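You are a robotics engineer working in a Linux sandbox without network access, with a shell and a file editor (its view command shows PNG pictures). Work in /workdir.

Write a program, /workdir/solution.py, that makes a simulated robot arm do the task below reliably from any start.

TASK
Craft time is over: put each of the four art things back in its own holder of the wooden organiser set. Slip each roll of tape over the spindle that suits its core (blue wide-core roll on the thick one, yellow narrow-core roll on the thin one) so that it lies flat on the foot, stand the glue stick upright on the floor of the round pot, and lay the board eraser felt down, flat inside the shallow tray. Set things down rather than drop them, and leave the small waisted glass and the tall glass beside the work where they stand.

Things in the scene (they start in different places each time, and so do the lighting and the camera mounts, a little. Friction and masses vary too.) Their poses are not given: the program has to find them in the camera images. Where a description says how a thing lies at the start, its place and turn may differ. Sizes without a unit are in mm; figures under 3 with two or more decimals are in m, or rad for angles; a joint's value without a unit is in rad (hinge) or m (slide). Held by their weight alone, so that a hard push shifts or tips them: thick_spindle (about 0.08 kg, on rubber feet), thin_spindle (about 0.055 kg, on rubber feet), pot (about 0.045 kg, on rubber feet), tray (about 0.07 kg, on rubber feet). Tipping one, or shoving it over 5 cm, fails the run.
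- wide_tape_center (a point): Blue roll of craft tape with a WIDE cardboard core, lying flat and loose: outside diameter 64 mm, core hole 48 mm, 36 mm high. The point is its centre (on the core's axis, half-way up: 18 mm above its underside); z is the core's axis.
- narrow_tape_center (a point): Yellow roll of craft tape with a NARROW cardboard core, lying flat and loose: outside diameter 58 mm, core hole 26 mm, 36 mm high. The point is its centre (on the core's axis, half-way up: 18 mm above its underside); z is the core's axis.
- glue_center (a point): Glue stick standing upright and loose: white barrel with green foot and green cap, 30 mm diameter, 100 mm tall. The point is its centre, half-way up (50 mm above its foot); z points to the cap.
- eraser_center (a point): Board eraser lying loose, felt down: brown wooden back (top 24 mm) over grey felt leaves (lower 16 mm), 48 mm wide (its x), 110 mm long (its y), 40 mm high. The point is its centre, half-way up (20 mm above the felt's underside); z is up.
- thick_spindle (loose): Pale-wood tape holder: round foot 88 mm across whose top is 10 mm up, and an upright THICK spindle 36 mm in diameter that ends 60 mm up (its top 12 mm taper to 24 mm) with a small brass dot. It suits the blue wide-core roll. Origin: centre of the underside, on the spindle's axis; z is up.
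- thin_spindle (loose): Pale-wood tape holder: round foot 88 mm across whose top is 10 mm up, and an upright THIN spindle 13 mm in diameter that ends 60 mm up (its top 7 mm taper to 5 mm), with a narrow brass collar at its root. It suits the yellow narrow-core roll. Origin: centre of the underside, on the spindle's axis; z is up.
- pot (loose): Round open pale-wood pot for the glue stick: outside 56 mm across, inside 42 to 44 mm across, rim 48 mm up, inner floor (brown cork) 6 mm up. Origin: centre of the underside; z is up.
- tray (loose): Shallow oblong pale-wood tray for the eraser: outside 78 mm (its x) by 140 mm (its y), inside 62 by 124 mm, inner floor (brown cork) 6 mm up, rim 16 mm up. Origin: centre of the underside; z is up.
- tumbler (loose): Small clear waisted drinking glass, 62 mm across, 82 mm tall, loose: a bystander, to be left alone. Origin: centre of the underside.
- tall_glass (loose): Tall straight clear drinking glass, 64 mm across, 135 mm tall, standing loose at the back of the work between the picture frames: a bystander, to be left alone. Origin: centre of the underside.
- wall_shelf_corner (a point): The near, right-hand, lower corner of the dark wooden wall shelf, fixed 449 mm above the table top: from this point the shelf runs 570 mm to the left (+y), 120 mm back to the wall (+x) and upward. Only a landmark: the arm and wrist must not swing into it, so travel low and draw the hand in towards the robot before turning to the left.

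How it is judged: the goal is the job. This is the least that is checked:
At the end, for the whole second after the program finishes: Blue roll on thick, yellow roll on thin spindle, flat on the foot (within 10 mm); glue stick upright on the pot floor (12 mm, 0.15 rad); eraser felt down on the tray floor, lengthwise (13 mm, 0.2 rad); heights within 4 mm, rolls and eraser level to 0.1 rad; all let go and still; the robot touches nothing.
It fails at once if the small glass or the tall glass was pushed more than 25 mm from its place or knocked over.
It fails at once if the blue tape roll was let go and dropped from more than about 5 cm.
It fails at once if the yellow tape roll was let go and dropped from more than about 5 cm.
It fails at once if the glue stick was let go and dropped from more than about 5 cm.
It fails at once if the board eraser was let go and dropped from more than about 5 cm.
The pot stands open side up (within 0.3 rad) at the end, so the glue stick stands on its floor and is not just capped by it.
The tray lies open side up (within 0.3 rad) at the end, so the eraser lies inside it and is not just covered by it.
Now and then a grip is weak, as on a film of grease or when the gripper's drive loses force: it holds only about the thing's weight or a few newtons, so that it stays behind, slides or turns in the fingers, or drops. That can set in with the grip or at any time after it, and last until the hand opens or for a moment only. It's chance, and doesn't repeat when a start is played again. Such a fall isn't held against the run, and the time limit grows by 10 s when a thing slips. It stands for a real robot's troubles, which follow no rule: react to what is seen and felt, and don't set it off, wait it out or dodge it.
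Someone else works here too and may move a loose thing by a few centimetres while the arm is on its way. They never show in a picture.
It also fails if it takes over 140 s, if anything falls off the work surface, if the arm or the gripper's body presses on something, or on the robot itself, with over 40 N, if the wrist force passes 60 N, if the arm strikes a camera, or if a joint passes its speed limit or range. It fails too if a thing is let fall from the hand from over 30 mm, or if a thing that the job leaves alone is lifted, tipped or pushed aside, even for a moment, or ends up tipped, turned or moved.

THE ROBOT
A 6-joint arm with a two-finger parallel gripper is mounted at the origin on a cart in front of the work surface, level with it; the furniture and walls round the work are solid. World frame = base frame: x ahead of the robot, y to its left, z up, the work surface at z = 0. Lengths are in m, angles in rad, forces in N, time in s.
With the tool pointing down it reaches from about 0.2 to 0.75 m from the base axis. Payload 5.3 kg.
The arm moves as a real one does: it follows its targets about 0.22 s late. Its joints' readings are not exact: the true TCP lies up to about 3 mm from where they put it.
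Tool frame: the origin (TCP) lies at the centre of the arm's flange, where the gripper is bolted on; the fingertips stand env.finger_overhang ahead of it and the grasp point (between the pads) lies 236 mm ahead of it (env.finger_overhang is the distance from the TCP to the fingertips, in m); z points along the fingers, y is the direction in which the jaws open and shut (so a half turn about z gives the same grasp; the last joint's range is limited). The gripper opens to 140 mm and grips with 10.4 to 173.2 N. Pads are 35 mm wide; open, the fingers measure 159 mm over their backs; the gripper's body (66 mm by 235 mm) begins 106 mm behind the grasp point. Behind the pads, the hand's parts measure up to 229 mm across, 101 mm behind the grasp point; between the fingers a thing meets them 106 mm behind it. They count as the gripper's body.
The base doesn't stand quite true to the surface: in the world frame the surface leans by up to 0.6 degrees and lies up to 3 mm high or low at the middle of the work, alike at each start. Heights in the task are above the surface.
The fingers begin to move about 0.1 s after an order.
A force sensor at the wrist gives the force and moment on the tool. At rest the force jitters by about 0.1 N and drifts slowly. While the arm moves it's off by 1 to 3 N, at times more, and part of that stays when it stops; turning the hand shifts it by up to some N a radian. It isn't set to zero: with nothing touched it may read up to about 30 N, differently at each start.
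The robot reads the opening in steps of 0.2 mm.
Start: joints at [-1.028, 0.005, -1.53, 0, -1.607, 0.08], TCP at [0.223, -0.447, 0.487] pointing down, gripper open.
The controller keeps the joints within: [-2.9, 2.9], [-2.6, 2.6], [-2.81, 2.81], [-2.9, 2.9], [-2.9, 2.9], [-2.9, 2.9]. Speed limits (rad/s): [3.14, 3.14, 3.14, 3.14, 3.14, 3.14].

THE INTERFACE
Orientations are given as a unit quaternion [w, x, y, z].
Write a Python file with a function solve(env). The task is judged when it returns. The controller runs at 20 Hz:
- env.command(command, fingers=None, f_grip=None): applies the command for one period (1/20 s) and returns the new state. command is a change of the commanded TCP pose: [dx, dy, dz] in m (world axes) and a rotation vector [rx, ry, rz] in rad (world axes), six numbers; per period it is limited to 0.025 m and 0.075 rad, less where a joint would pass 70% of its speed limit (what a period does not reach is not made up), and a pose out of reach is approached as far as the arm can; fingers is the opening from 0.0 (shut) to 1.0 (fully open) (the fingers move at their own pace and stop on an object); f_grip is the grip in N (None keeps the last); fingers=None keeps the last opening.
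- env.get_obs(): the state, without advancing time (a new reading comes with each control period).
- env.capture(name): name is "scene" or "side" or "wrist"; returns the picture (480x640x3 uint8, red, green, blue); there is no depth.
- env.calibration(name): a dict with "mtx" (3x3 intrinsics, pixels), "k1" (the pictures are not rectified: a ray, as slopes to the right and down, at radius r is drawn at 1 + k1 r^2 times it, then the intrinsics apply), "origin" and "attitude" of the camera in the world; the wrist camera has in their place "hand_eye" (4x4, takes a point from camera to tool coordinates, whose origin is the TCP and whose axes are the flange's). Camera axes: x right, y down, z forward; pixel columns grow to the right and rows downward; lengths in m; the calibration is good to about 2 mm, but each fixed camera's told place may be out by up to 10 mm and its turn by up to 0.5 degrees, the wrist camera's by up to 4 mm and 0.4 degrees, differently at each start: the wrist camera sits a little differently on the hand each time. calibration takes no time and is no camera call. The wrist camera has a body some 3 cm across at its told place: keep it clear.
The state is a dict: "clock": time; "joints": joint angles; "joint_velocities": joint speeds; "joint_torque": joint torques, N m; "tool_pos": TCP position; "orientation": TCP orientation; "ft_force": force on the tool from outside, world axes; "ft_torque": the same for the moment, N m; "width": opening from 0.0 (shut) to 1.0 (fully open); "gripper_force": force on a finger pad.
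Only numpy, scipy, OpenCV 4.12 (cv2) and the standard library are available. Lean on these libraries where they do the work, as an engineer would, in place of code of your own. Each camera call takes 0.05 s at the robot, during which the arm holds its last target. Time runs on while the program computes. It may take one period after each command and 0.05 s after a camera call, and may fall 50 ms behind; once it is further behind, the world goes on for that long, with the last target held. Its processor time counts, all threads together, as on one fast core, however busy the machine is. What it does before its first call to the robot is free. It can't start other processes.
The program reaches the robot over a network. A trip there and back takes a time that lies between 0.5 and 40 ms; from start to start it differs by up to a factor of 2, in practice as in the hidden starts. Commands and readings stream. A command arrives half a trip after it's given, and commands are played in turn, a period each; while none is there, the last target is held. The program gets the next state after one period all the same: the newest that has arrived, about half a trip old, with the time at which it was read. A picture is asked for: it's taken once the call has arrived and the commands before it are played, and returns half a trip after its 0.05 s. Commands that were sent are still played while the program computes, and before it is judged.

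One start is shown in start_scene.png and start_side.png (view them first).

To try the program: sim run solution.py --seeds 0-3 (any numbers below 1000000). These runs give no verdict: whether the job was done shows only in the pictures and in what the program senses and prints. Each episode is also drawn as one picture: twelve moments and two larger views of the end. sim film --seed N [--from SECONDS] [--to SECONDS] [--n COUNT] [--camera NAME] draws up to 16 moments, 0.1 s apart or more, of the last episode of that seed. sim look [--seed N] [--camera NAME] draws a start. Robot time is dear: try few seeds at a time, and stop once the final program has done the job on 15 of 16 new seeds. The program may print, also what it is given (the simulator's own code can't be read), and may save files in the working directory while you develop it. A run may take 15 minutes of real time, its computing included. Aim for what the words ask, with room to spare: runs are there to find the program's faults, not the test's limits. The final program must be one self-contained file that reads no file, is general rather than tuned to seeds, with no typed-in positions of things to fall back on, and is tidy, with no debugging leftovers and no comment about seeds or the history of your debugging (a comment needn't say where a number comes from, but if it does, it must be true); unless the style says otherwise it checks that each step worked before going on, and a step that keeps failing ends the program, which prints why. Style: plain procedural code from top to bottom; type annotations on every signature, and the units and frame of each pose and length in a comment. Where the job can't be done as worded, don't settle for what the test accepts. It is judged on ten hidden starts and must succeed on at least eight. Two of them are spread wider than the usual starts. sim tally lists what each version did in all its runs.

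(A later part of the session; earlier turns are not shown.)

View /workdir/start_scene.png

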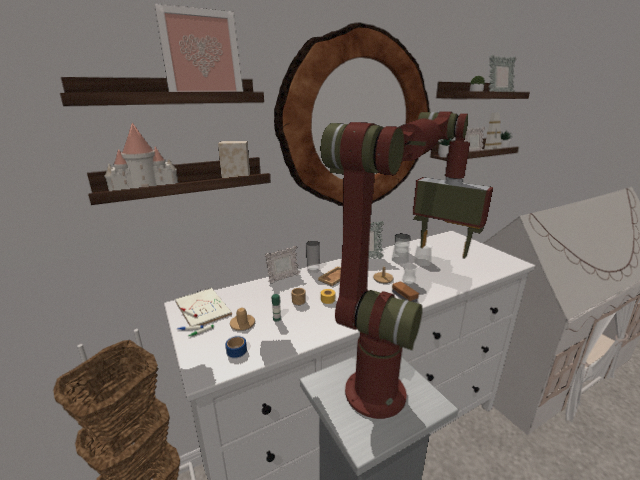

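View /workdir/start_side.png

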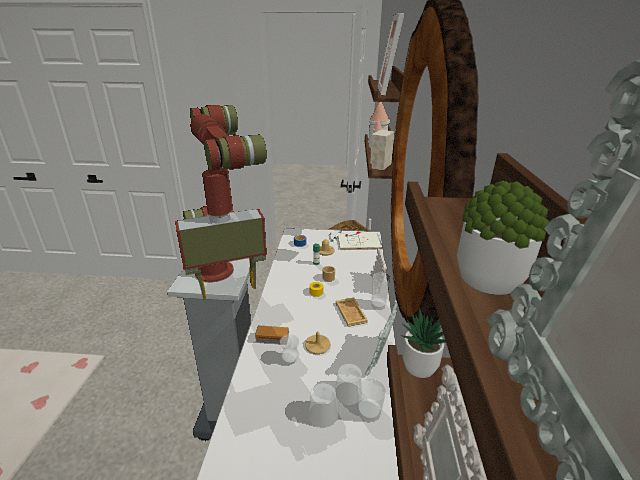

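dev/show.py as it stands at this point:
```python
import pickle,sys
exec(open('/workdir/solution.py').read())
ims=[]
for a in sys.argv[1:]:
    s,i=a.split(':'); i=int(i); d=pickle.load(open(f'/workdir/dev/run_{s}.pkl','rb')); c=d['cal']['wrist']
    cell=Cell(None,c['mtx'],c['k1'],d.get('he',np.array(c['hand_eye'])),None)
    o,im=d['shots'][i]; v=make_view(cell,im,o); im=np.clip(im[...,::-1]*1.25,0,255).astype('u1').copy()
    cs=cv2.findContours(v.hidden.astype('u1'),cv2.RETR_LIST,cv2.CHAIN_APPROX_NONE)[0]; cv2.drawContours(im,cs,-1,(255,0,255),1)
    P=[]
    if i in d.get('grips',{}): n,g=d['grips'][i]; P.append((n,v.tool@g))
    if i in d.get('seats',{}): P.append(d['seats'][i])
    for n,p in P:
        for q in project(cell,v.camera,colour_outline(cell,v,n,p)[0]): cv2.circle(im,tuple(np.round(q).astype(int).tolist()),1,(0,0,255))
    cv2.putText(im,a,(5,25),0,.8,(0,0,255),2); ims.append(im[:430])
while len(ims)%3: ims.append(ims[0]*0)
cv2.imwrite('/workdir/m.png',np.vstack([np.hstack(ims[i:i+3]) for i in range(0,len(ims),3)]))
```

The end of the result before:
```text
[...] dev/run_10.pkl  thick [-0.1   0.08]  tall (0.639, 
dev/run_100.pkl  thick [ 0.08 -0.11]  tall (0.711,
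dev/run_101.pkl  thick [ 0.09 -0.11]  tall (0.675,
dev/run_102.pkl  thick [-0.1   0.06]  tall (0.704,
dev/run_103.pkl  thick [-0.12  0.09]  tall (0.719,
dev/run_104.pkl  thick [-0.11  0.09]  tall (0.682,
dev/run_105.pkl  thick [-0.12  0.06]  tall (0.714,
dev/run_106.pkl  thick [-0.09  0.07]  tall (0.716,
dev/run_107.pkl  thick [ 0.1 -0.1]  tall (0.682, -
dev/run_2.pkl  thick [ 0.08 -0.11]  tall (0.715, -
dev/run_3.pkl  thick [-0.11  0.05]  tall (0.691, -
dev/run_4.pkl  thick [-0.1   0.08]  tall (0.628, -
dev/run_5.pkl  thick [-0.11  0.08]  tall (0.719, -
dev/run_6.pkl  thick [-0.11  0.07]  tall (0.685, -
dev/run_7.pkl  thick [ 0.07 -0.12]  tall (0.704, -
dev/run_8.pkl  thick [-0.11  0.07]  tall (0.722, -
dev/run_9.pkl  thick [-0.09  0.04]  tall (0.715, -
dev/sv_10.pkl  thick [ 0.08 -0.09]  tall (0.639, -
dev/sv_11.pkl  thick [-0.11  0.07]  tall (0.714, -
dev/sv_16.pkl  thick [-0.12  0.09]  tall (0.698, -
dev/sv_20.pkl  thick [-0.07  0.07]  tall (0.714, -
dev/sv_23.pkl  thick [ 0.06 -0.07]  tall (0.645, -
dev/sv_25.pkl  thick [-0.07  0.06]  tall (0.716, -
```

```bash
cd /workdir && awk 'length>120' solution.py; md5sum solution.py; sim run solution.py --seeds 200-203 2>&1 | sed 's/(forces smoothed.*limit)//'
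```

```text
46e610b28e41467b93f030a68648d0ac  solution.py
seed 200: ran (69.87 s, 3.34 s of it while the program computed)
  peaks : {'wrist_N': 11.99, 'joint_speed': 0.36}
  printed:
    the yellow roll is in its holder
    the blue roll is in its holder
    the glue stick is in its holder
    the eraser is in its holder
seed 201: ran (74.81 s, 3.04 s of it while the program computed)
  peaks : {'wrist_N': 8.87, 'joint_speed': 0.36}
  printed:
    the blue roll is in its holder
    the yellow roll is in its holder
    the glue stick is in its holder
    the eraser is in its holder
seed 202: ran (87.7 s, 3.15 s of it while the program computed)
  peaks : {'wrist_N': 10.69, 'joint_speed': 0.52}
  printed:
    the blue roll is in its holder
    the yellow roll is in its holder
    the grip on the glue stick is weak; trying again
    the glue stick is in its holder
    the grip on the eraser is weak; trying again
    the eraser is in its holder
seed 203: ran (74.13 s, 3.01 s of it while the program computed)
  peaks : {'wrist_N': 10.83, 'joint_speed': 0.36}; upsets: ['wide_tape was moved 23 mm at 25.0 s']
  printed:
    the glue stick is in its holder
    the blue roll is in its holder
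    the yellow roll is in its holder
    the eraser is in its holder
seed 200 drawn, picture: /workdir/pics/film_45_200.png
seed 201 drawn, picture: /workdir/pics/film_45_201.png
seed 202 drawn, picture: /workdir/pics/film_45_202.png
seed 203 drawn, picture: /workdir/pics/film_45_203.png
4 run
```

```bash
cd /workdir && cat > dev/ends.py <<'E'
import sys,glob,cv2,numpy as np,os
ims=[]
for s in sys.argv[1:]:
    f=max(glob.glob(f'/workdir/pics/film_*_{s}.png'),key=os.path.getmtime); m=cv2.imread(f)[675:]
    cv2.putText(m,s,(610,50),0,1,(0,0,255),2); ims.append(np.hstack([cv2.resize(m[:,:600],None,fx=.6,fy=1*0.6).repeat(1,0) if 0 else m[:,:600],m[:,600:]]))
cv2.imwrite('/workdir/m.png',np.vstack(ims))
E
python3 dev/ends.py 200 201 202 203
```

View /workdir/m.png

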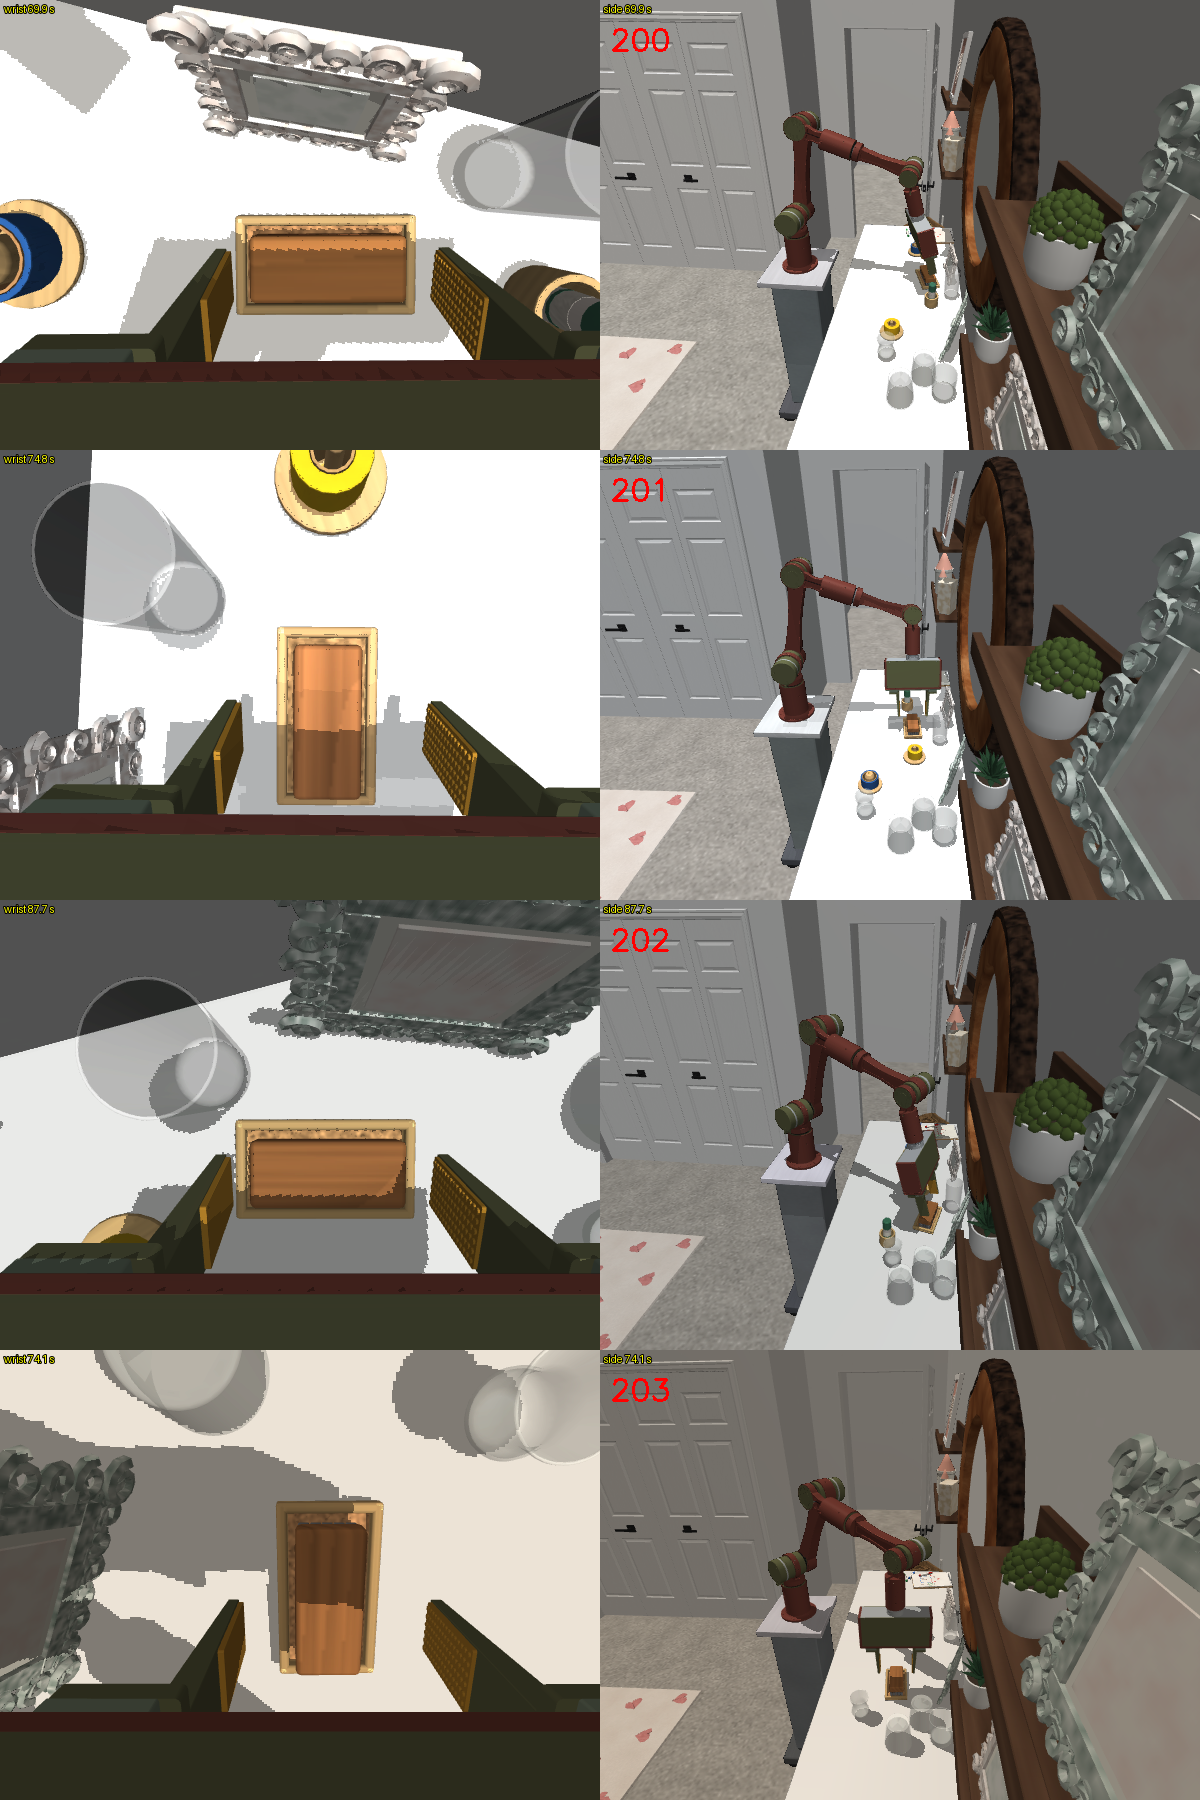

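```bash
cd /workdir && sim run solution.py --seeds 204-207 2>&1 | sed 's/(forces smoothed.*limit)//' | grep -v -e drawn -e printed; python3 dev/ends.py 204 205 206 207
```

View /workdir/m.png

```text
seed 204: ran (72.83 s, 3.08 s of it while the program computed)
  peaks : {'wrist_N': 9.77, 'joint_speed': 0.36}
    the blue roll is in its holder
    the glue stick is in its holder
    the eraser is in its holder
    the yellow roll is in its holder
seed 205: ran (84.79 s, 3.11 s of it while the program computed)
  peaks : {'wrist_N': 12.3, 'joint_speed': 0.42}; upsets: ['wide_tape was moved 21 mm at 26.4 s']
    the glue stick slid in the fingers; trying again
    the glue stick is in its holder
    the blue roll is in its holder
    the eraser is in its holder
    the yellow roll is in its holder
seed 206: ran (87.63 s, 3.8 s of it while the program computed)
  peaks : {'wrist_N': 11.91, 'joint_speed': 0.53}; upsets: ['wide_tape was moved 22 mm at 19.5 s']
    the grip on the blue roll is weak; trying again
    the blue roll is in its holder
    the grip on the glue stick is weak; trying again
    the glue stick is in its holder
    the eraser is in its holder
    the yellow roll is in its holder
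seed 207: ran (74.52 s, 2.98 s of it while the program computed)
  peaks : {'wrist_N': 10.37, 'joint_speed': 0.5}; upsets: ['wide_tape was moved 16 mm at 3.8 s']
    the glue stick is in its holder
    the blue roll is in its holder
    the yellow roll is in its holder
    the eraser is in its holder
4 run
```

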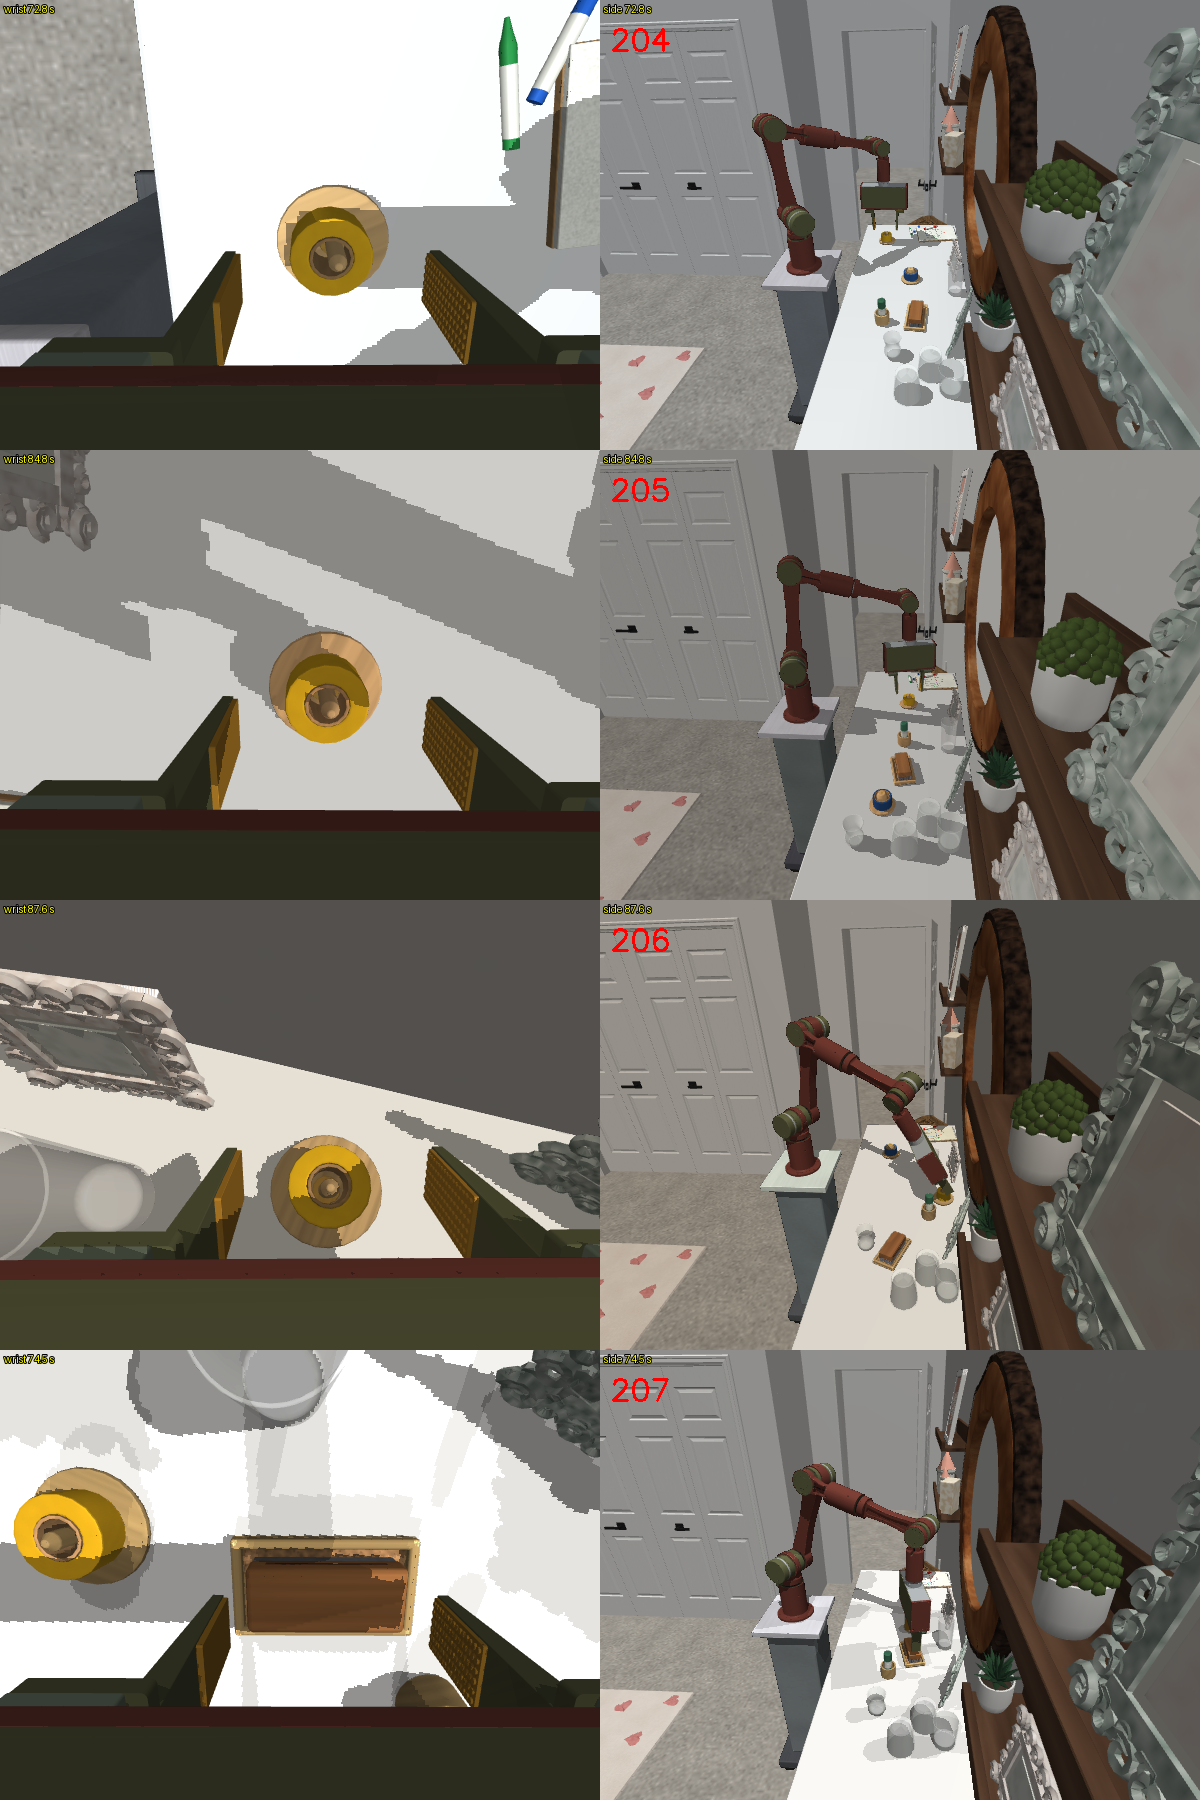

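```bash
cd /workdir && sim film --seed 205 --from 20 --to 32 --n 16 --camera wrist; sim run solution.py --seeds 208-211 2>&1 | sed 's/(forces smoothed.*limit)//' | grep -v -e drawn -e printed; python3 dev/ends.py 208 209 210 211
```

View /workdir/m.png

```text
picture: /workdir/pics/part_3_205.png
seed 208: ran (72.53 s, 2.98 s of it while the program computed)
  peaks : {'wrist_N': 13.2, 'joint_speed': 0.36}
    the blue roll is in its holder
    the yellow roll is in its holder
    the glue stick is in its holder
    the eraser is in its holder
seed 209: ran (74.22 s, 3.18 s of it while the program computed)
  peaks : {'wrist_N': 10.88, 'joint_speed': 0.44}
    the glue stick is in its holder
    the blue roll is in its holder
    the yellow roll is in its holder
    the eraser is in its holder
seed 210: ran (72.65 s, 4.12 s of it while the program computed)
  peaks : {'wrist_N': 12.09, 'joint_speed': 0.46}; upsets: ['wide_tape was moved 23 mm at 21.7 s']
    the glue stick is in its holder
    the yellow roll is in its holder
    the eraser is in its holder
    the blue roll is in its holder
seed 211: ran (76.62 s, 3.53 s of it while the program computed)
  peaks : {'wrist_N': 8.94, 'joint_speed': 0.39}; upsets: ['wide_tape was moved 22 mm at 19.4 s']
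    the blue roll is in its holder
    the yellow roll is in its holder
    the glue stick is in its holder
    the eraser is in its holder
4 run
```

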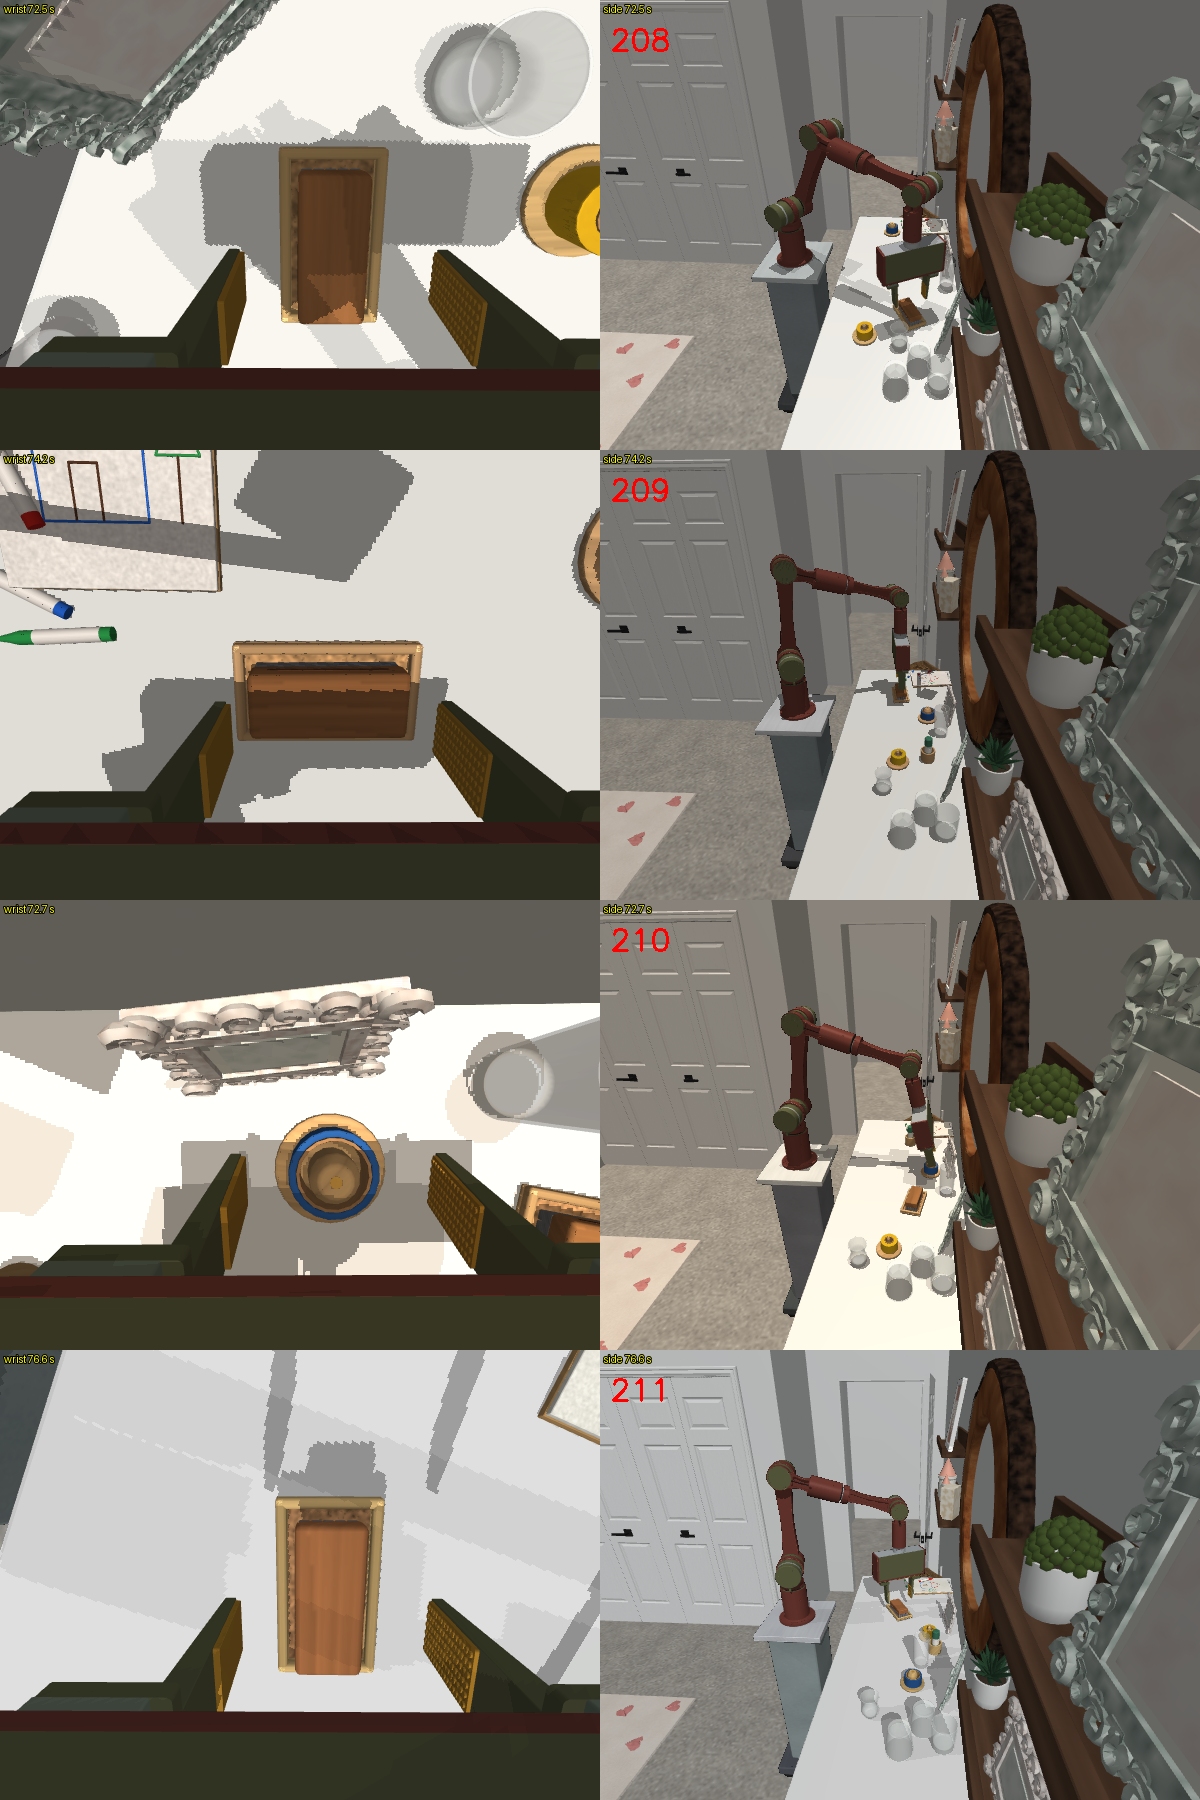

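View /workdir/pics/part_3_205.png

```bash
cd /workdir && sim run solution.py --seeds 212-215 2>&1 | sed 's/(forces smoothed.*limit)//' | grep -v -e drawn -e printed; python3 dev/ends.py 212 213 214 215
```

View /workdir/m.png

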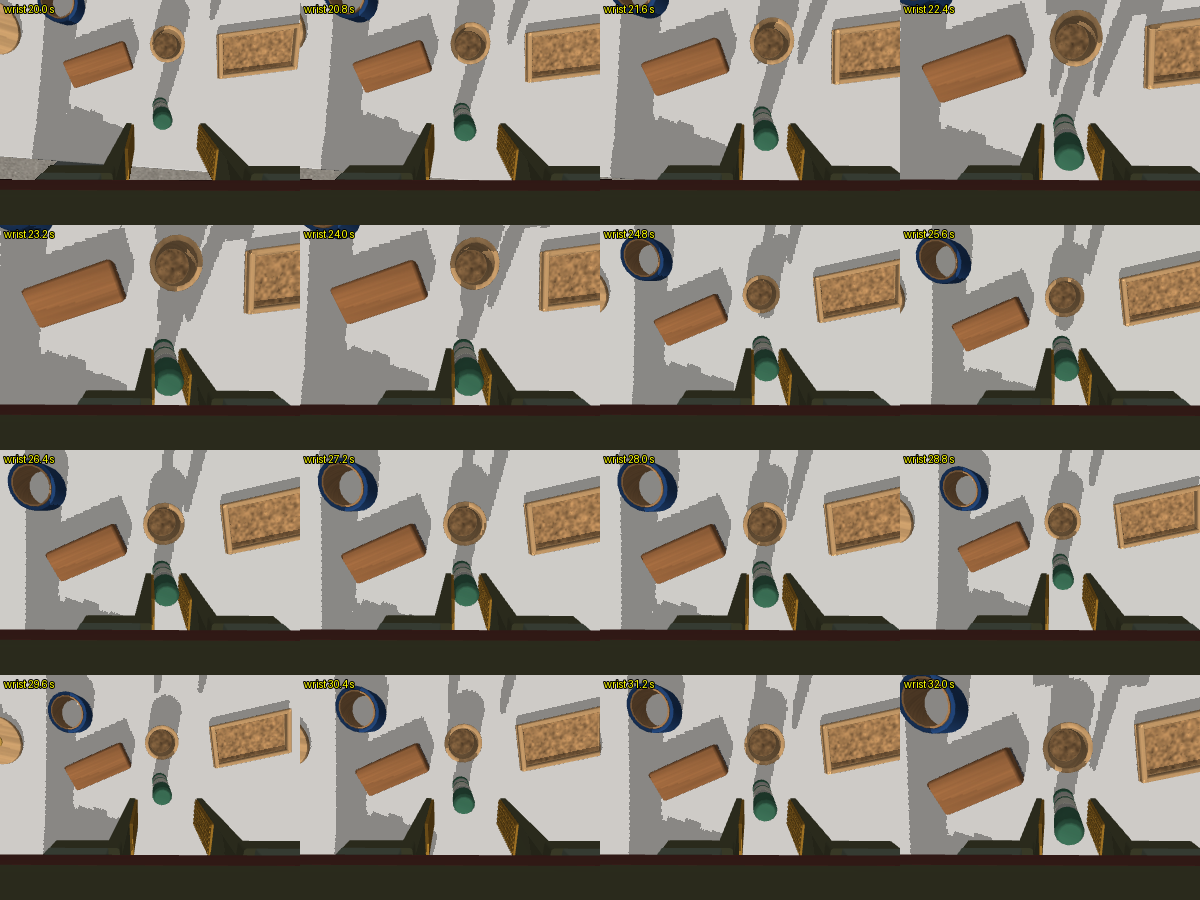

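```text
seed 212: ran (75.53 s, 3.35 s of it while the program computed)
  peaks : {'wrist_N': 9.73, 'joint_speed': 0.58}
    the glue stick is in its holder
    the blue roll is in its holder
    the eraser is in its holder
    the yellow roll is in its holder
seed 213: ran (75.35 s, 3.23 s of it while the program computed)
  peaks : {'wrist_N': 11.6, 'joint_speed': 0.4}
    the blue roll is in its holder
    the glue stick is in its holder
    the eraser is in its holder
    the yellow roll is in its holder
seed 214: ran (75.13 s, 3.58 s of it while the program computed)
  peaks : {'wrist_N': 10.93, 'joint_speed': 0.36}; upsets: ['wide_tape was moved 24 mm at 20.0 s']
    the blue roll is in its holder
    the glue stick is in its holder
    the yellow roll is in its holder
    the eraser is in its holder
seed 215: ran (75.74 s, 3.54 s of it while the program computed)
  peaks : {'wrist_N': 12.86, 'joint_speed': 0.47}; upsets: ['wide_tape was moved 25 mm at 9.1 s']
    the yellow roll is in its holder
    the glue stick is in its holder
    the blue roll is in its holder
    the eraser is in its holder
4 run
```

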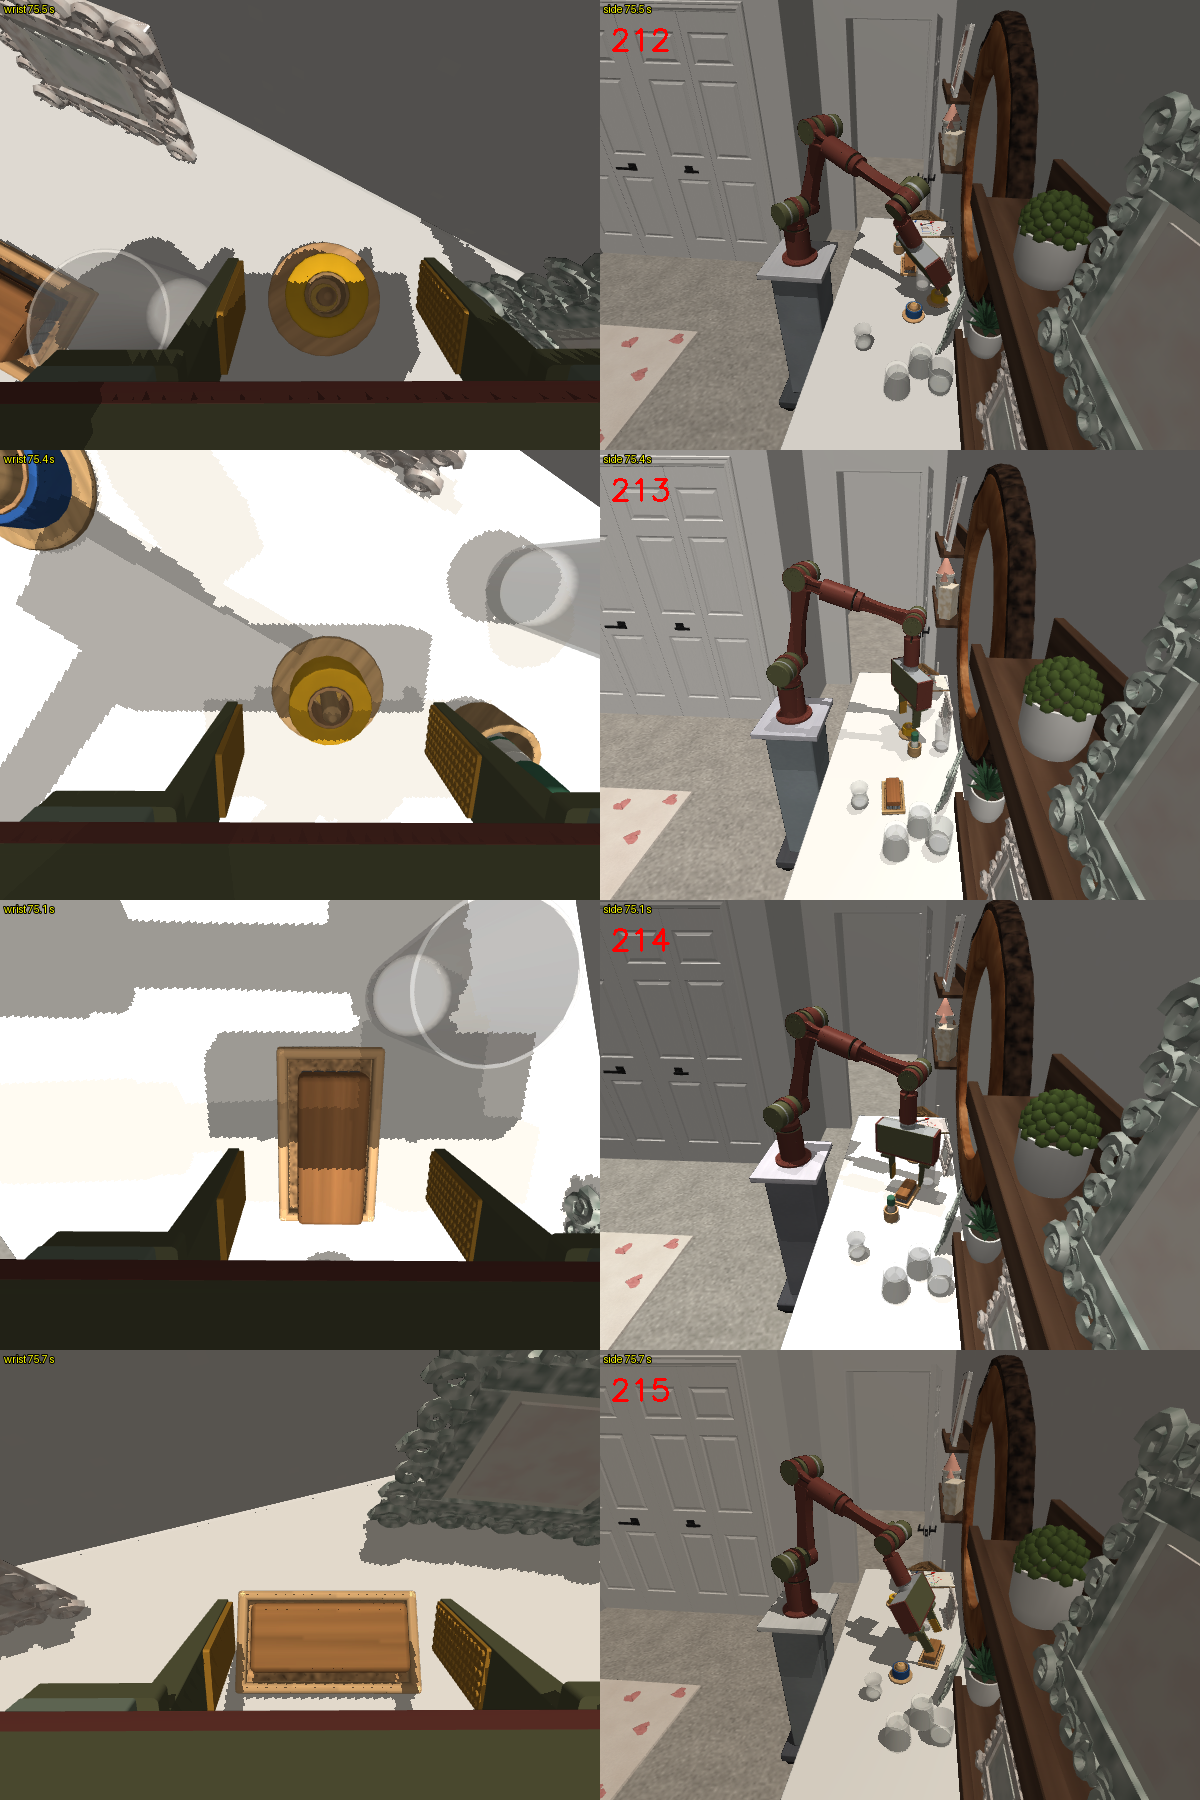

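```bash
cd /workdir && md5sum solution.py; sim tally | tail -25 | cut -c1-220; python3 - <<'E'
import ast,re
src=open('solution.py').read(); t=ast.parse(src)
for n in ast.walk(t):
    if isinstance(n,ast.FunctionDef):
        if n.returns is None or any(a.annotation is None for a in n.args.args): print('untyped',n.name)
        if len(re.findall(r'\b'+n.name+r'\b',src))<2: print('unused',n.name)
for n in t.body:
    if isinstance(n,ast.Assign):
        for x in ast.walk(n.targets[0]):
            if isinstance(x,ast.Name) and len(re.findall(r'\b'+x.id+r'\b',src))<2: print('unused',x.id)
print(re.findall(r'(?i)seed|debug|open\(|todo',src), len(src.splitlines()))
E
```

```text
46e610b28e41467b93f030a68648d0ac  solution.py
versions 1-5: 12 runs
version 6, dev/traced.py: 4 runs, on seeds 2-5; peak wrist force 15 N, highest fall 0 mm, largest shift of a thing to be left alone 0 mm
version 7, dev/traced.py: 5 runs, on seeds 5-9; peak wrist force 14 N, highest fall 0 mm, largest shift of a thing to be left alone 0 mm
version 8, dev/traced.py: 2 runs, on seeds 8-9; peak wrist force 48 N, highest fall 71 mm, largest shift of a thing to be left alone 0 mm
version 9, dev/traced.py: 2 runs, on seeds 8-9; peak wrist force 13 N, highest fall 62 mm, largest shift of a thing to be left alone 0 mm
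version 10, dev/traced.py: 1 runs, on seeds 8; peak wrist force 9 N, highest fall 70 mm, largest shift of a thing to be left alone 0 mm
version 11, dev/traced.py: 1 runs, on seeds 9; peak wrist force 13 N, highest fall 65 mm, largest shift of a thing to be left alone 0 mm
version 12, dev/traced.py: 1 runs, on seeds 10; peak wrist force 10 N, highest fall 20 mm, largest shift of a thing to be left alone 0 mm
version 13, dev/traced.py: 2 runs, on seeds 8,10; peak wrist force 11 N, highest fall 20 mm, largest shift of a thing to be left alone 0 mm
version 14, dev/traced.py: 1 runs, on seeds 8; peak wrist force 10 N, highest fall 13 mm, largest shift of a thing to be left alone 0 mm
version 15, dev/traced.py: 8 runs, on seeds 100-107; peak wrist force 14 N, highest fall 0 mm, largest shift of a thing to be left alone 0 mm
version 16, dev/traced.py: 2 runs, on seeds 102,106; peak wrist force 14 N, highest fall 0 mm, largest shift of a thing to be left alone 0 mm
version 17, solution.py as it stands: 16 runs, on seeds 200-215; peak wrist force 13 N, highest fall 0 mm, largest shift of a thing to be left alone 0 mm
[] 1380
```

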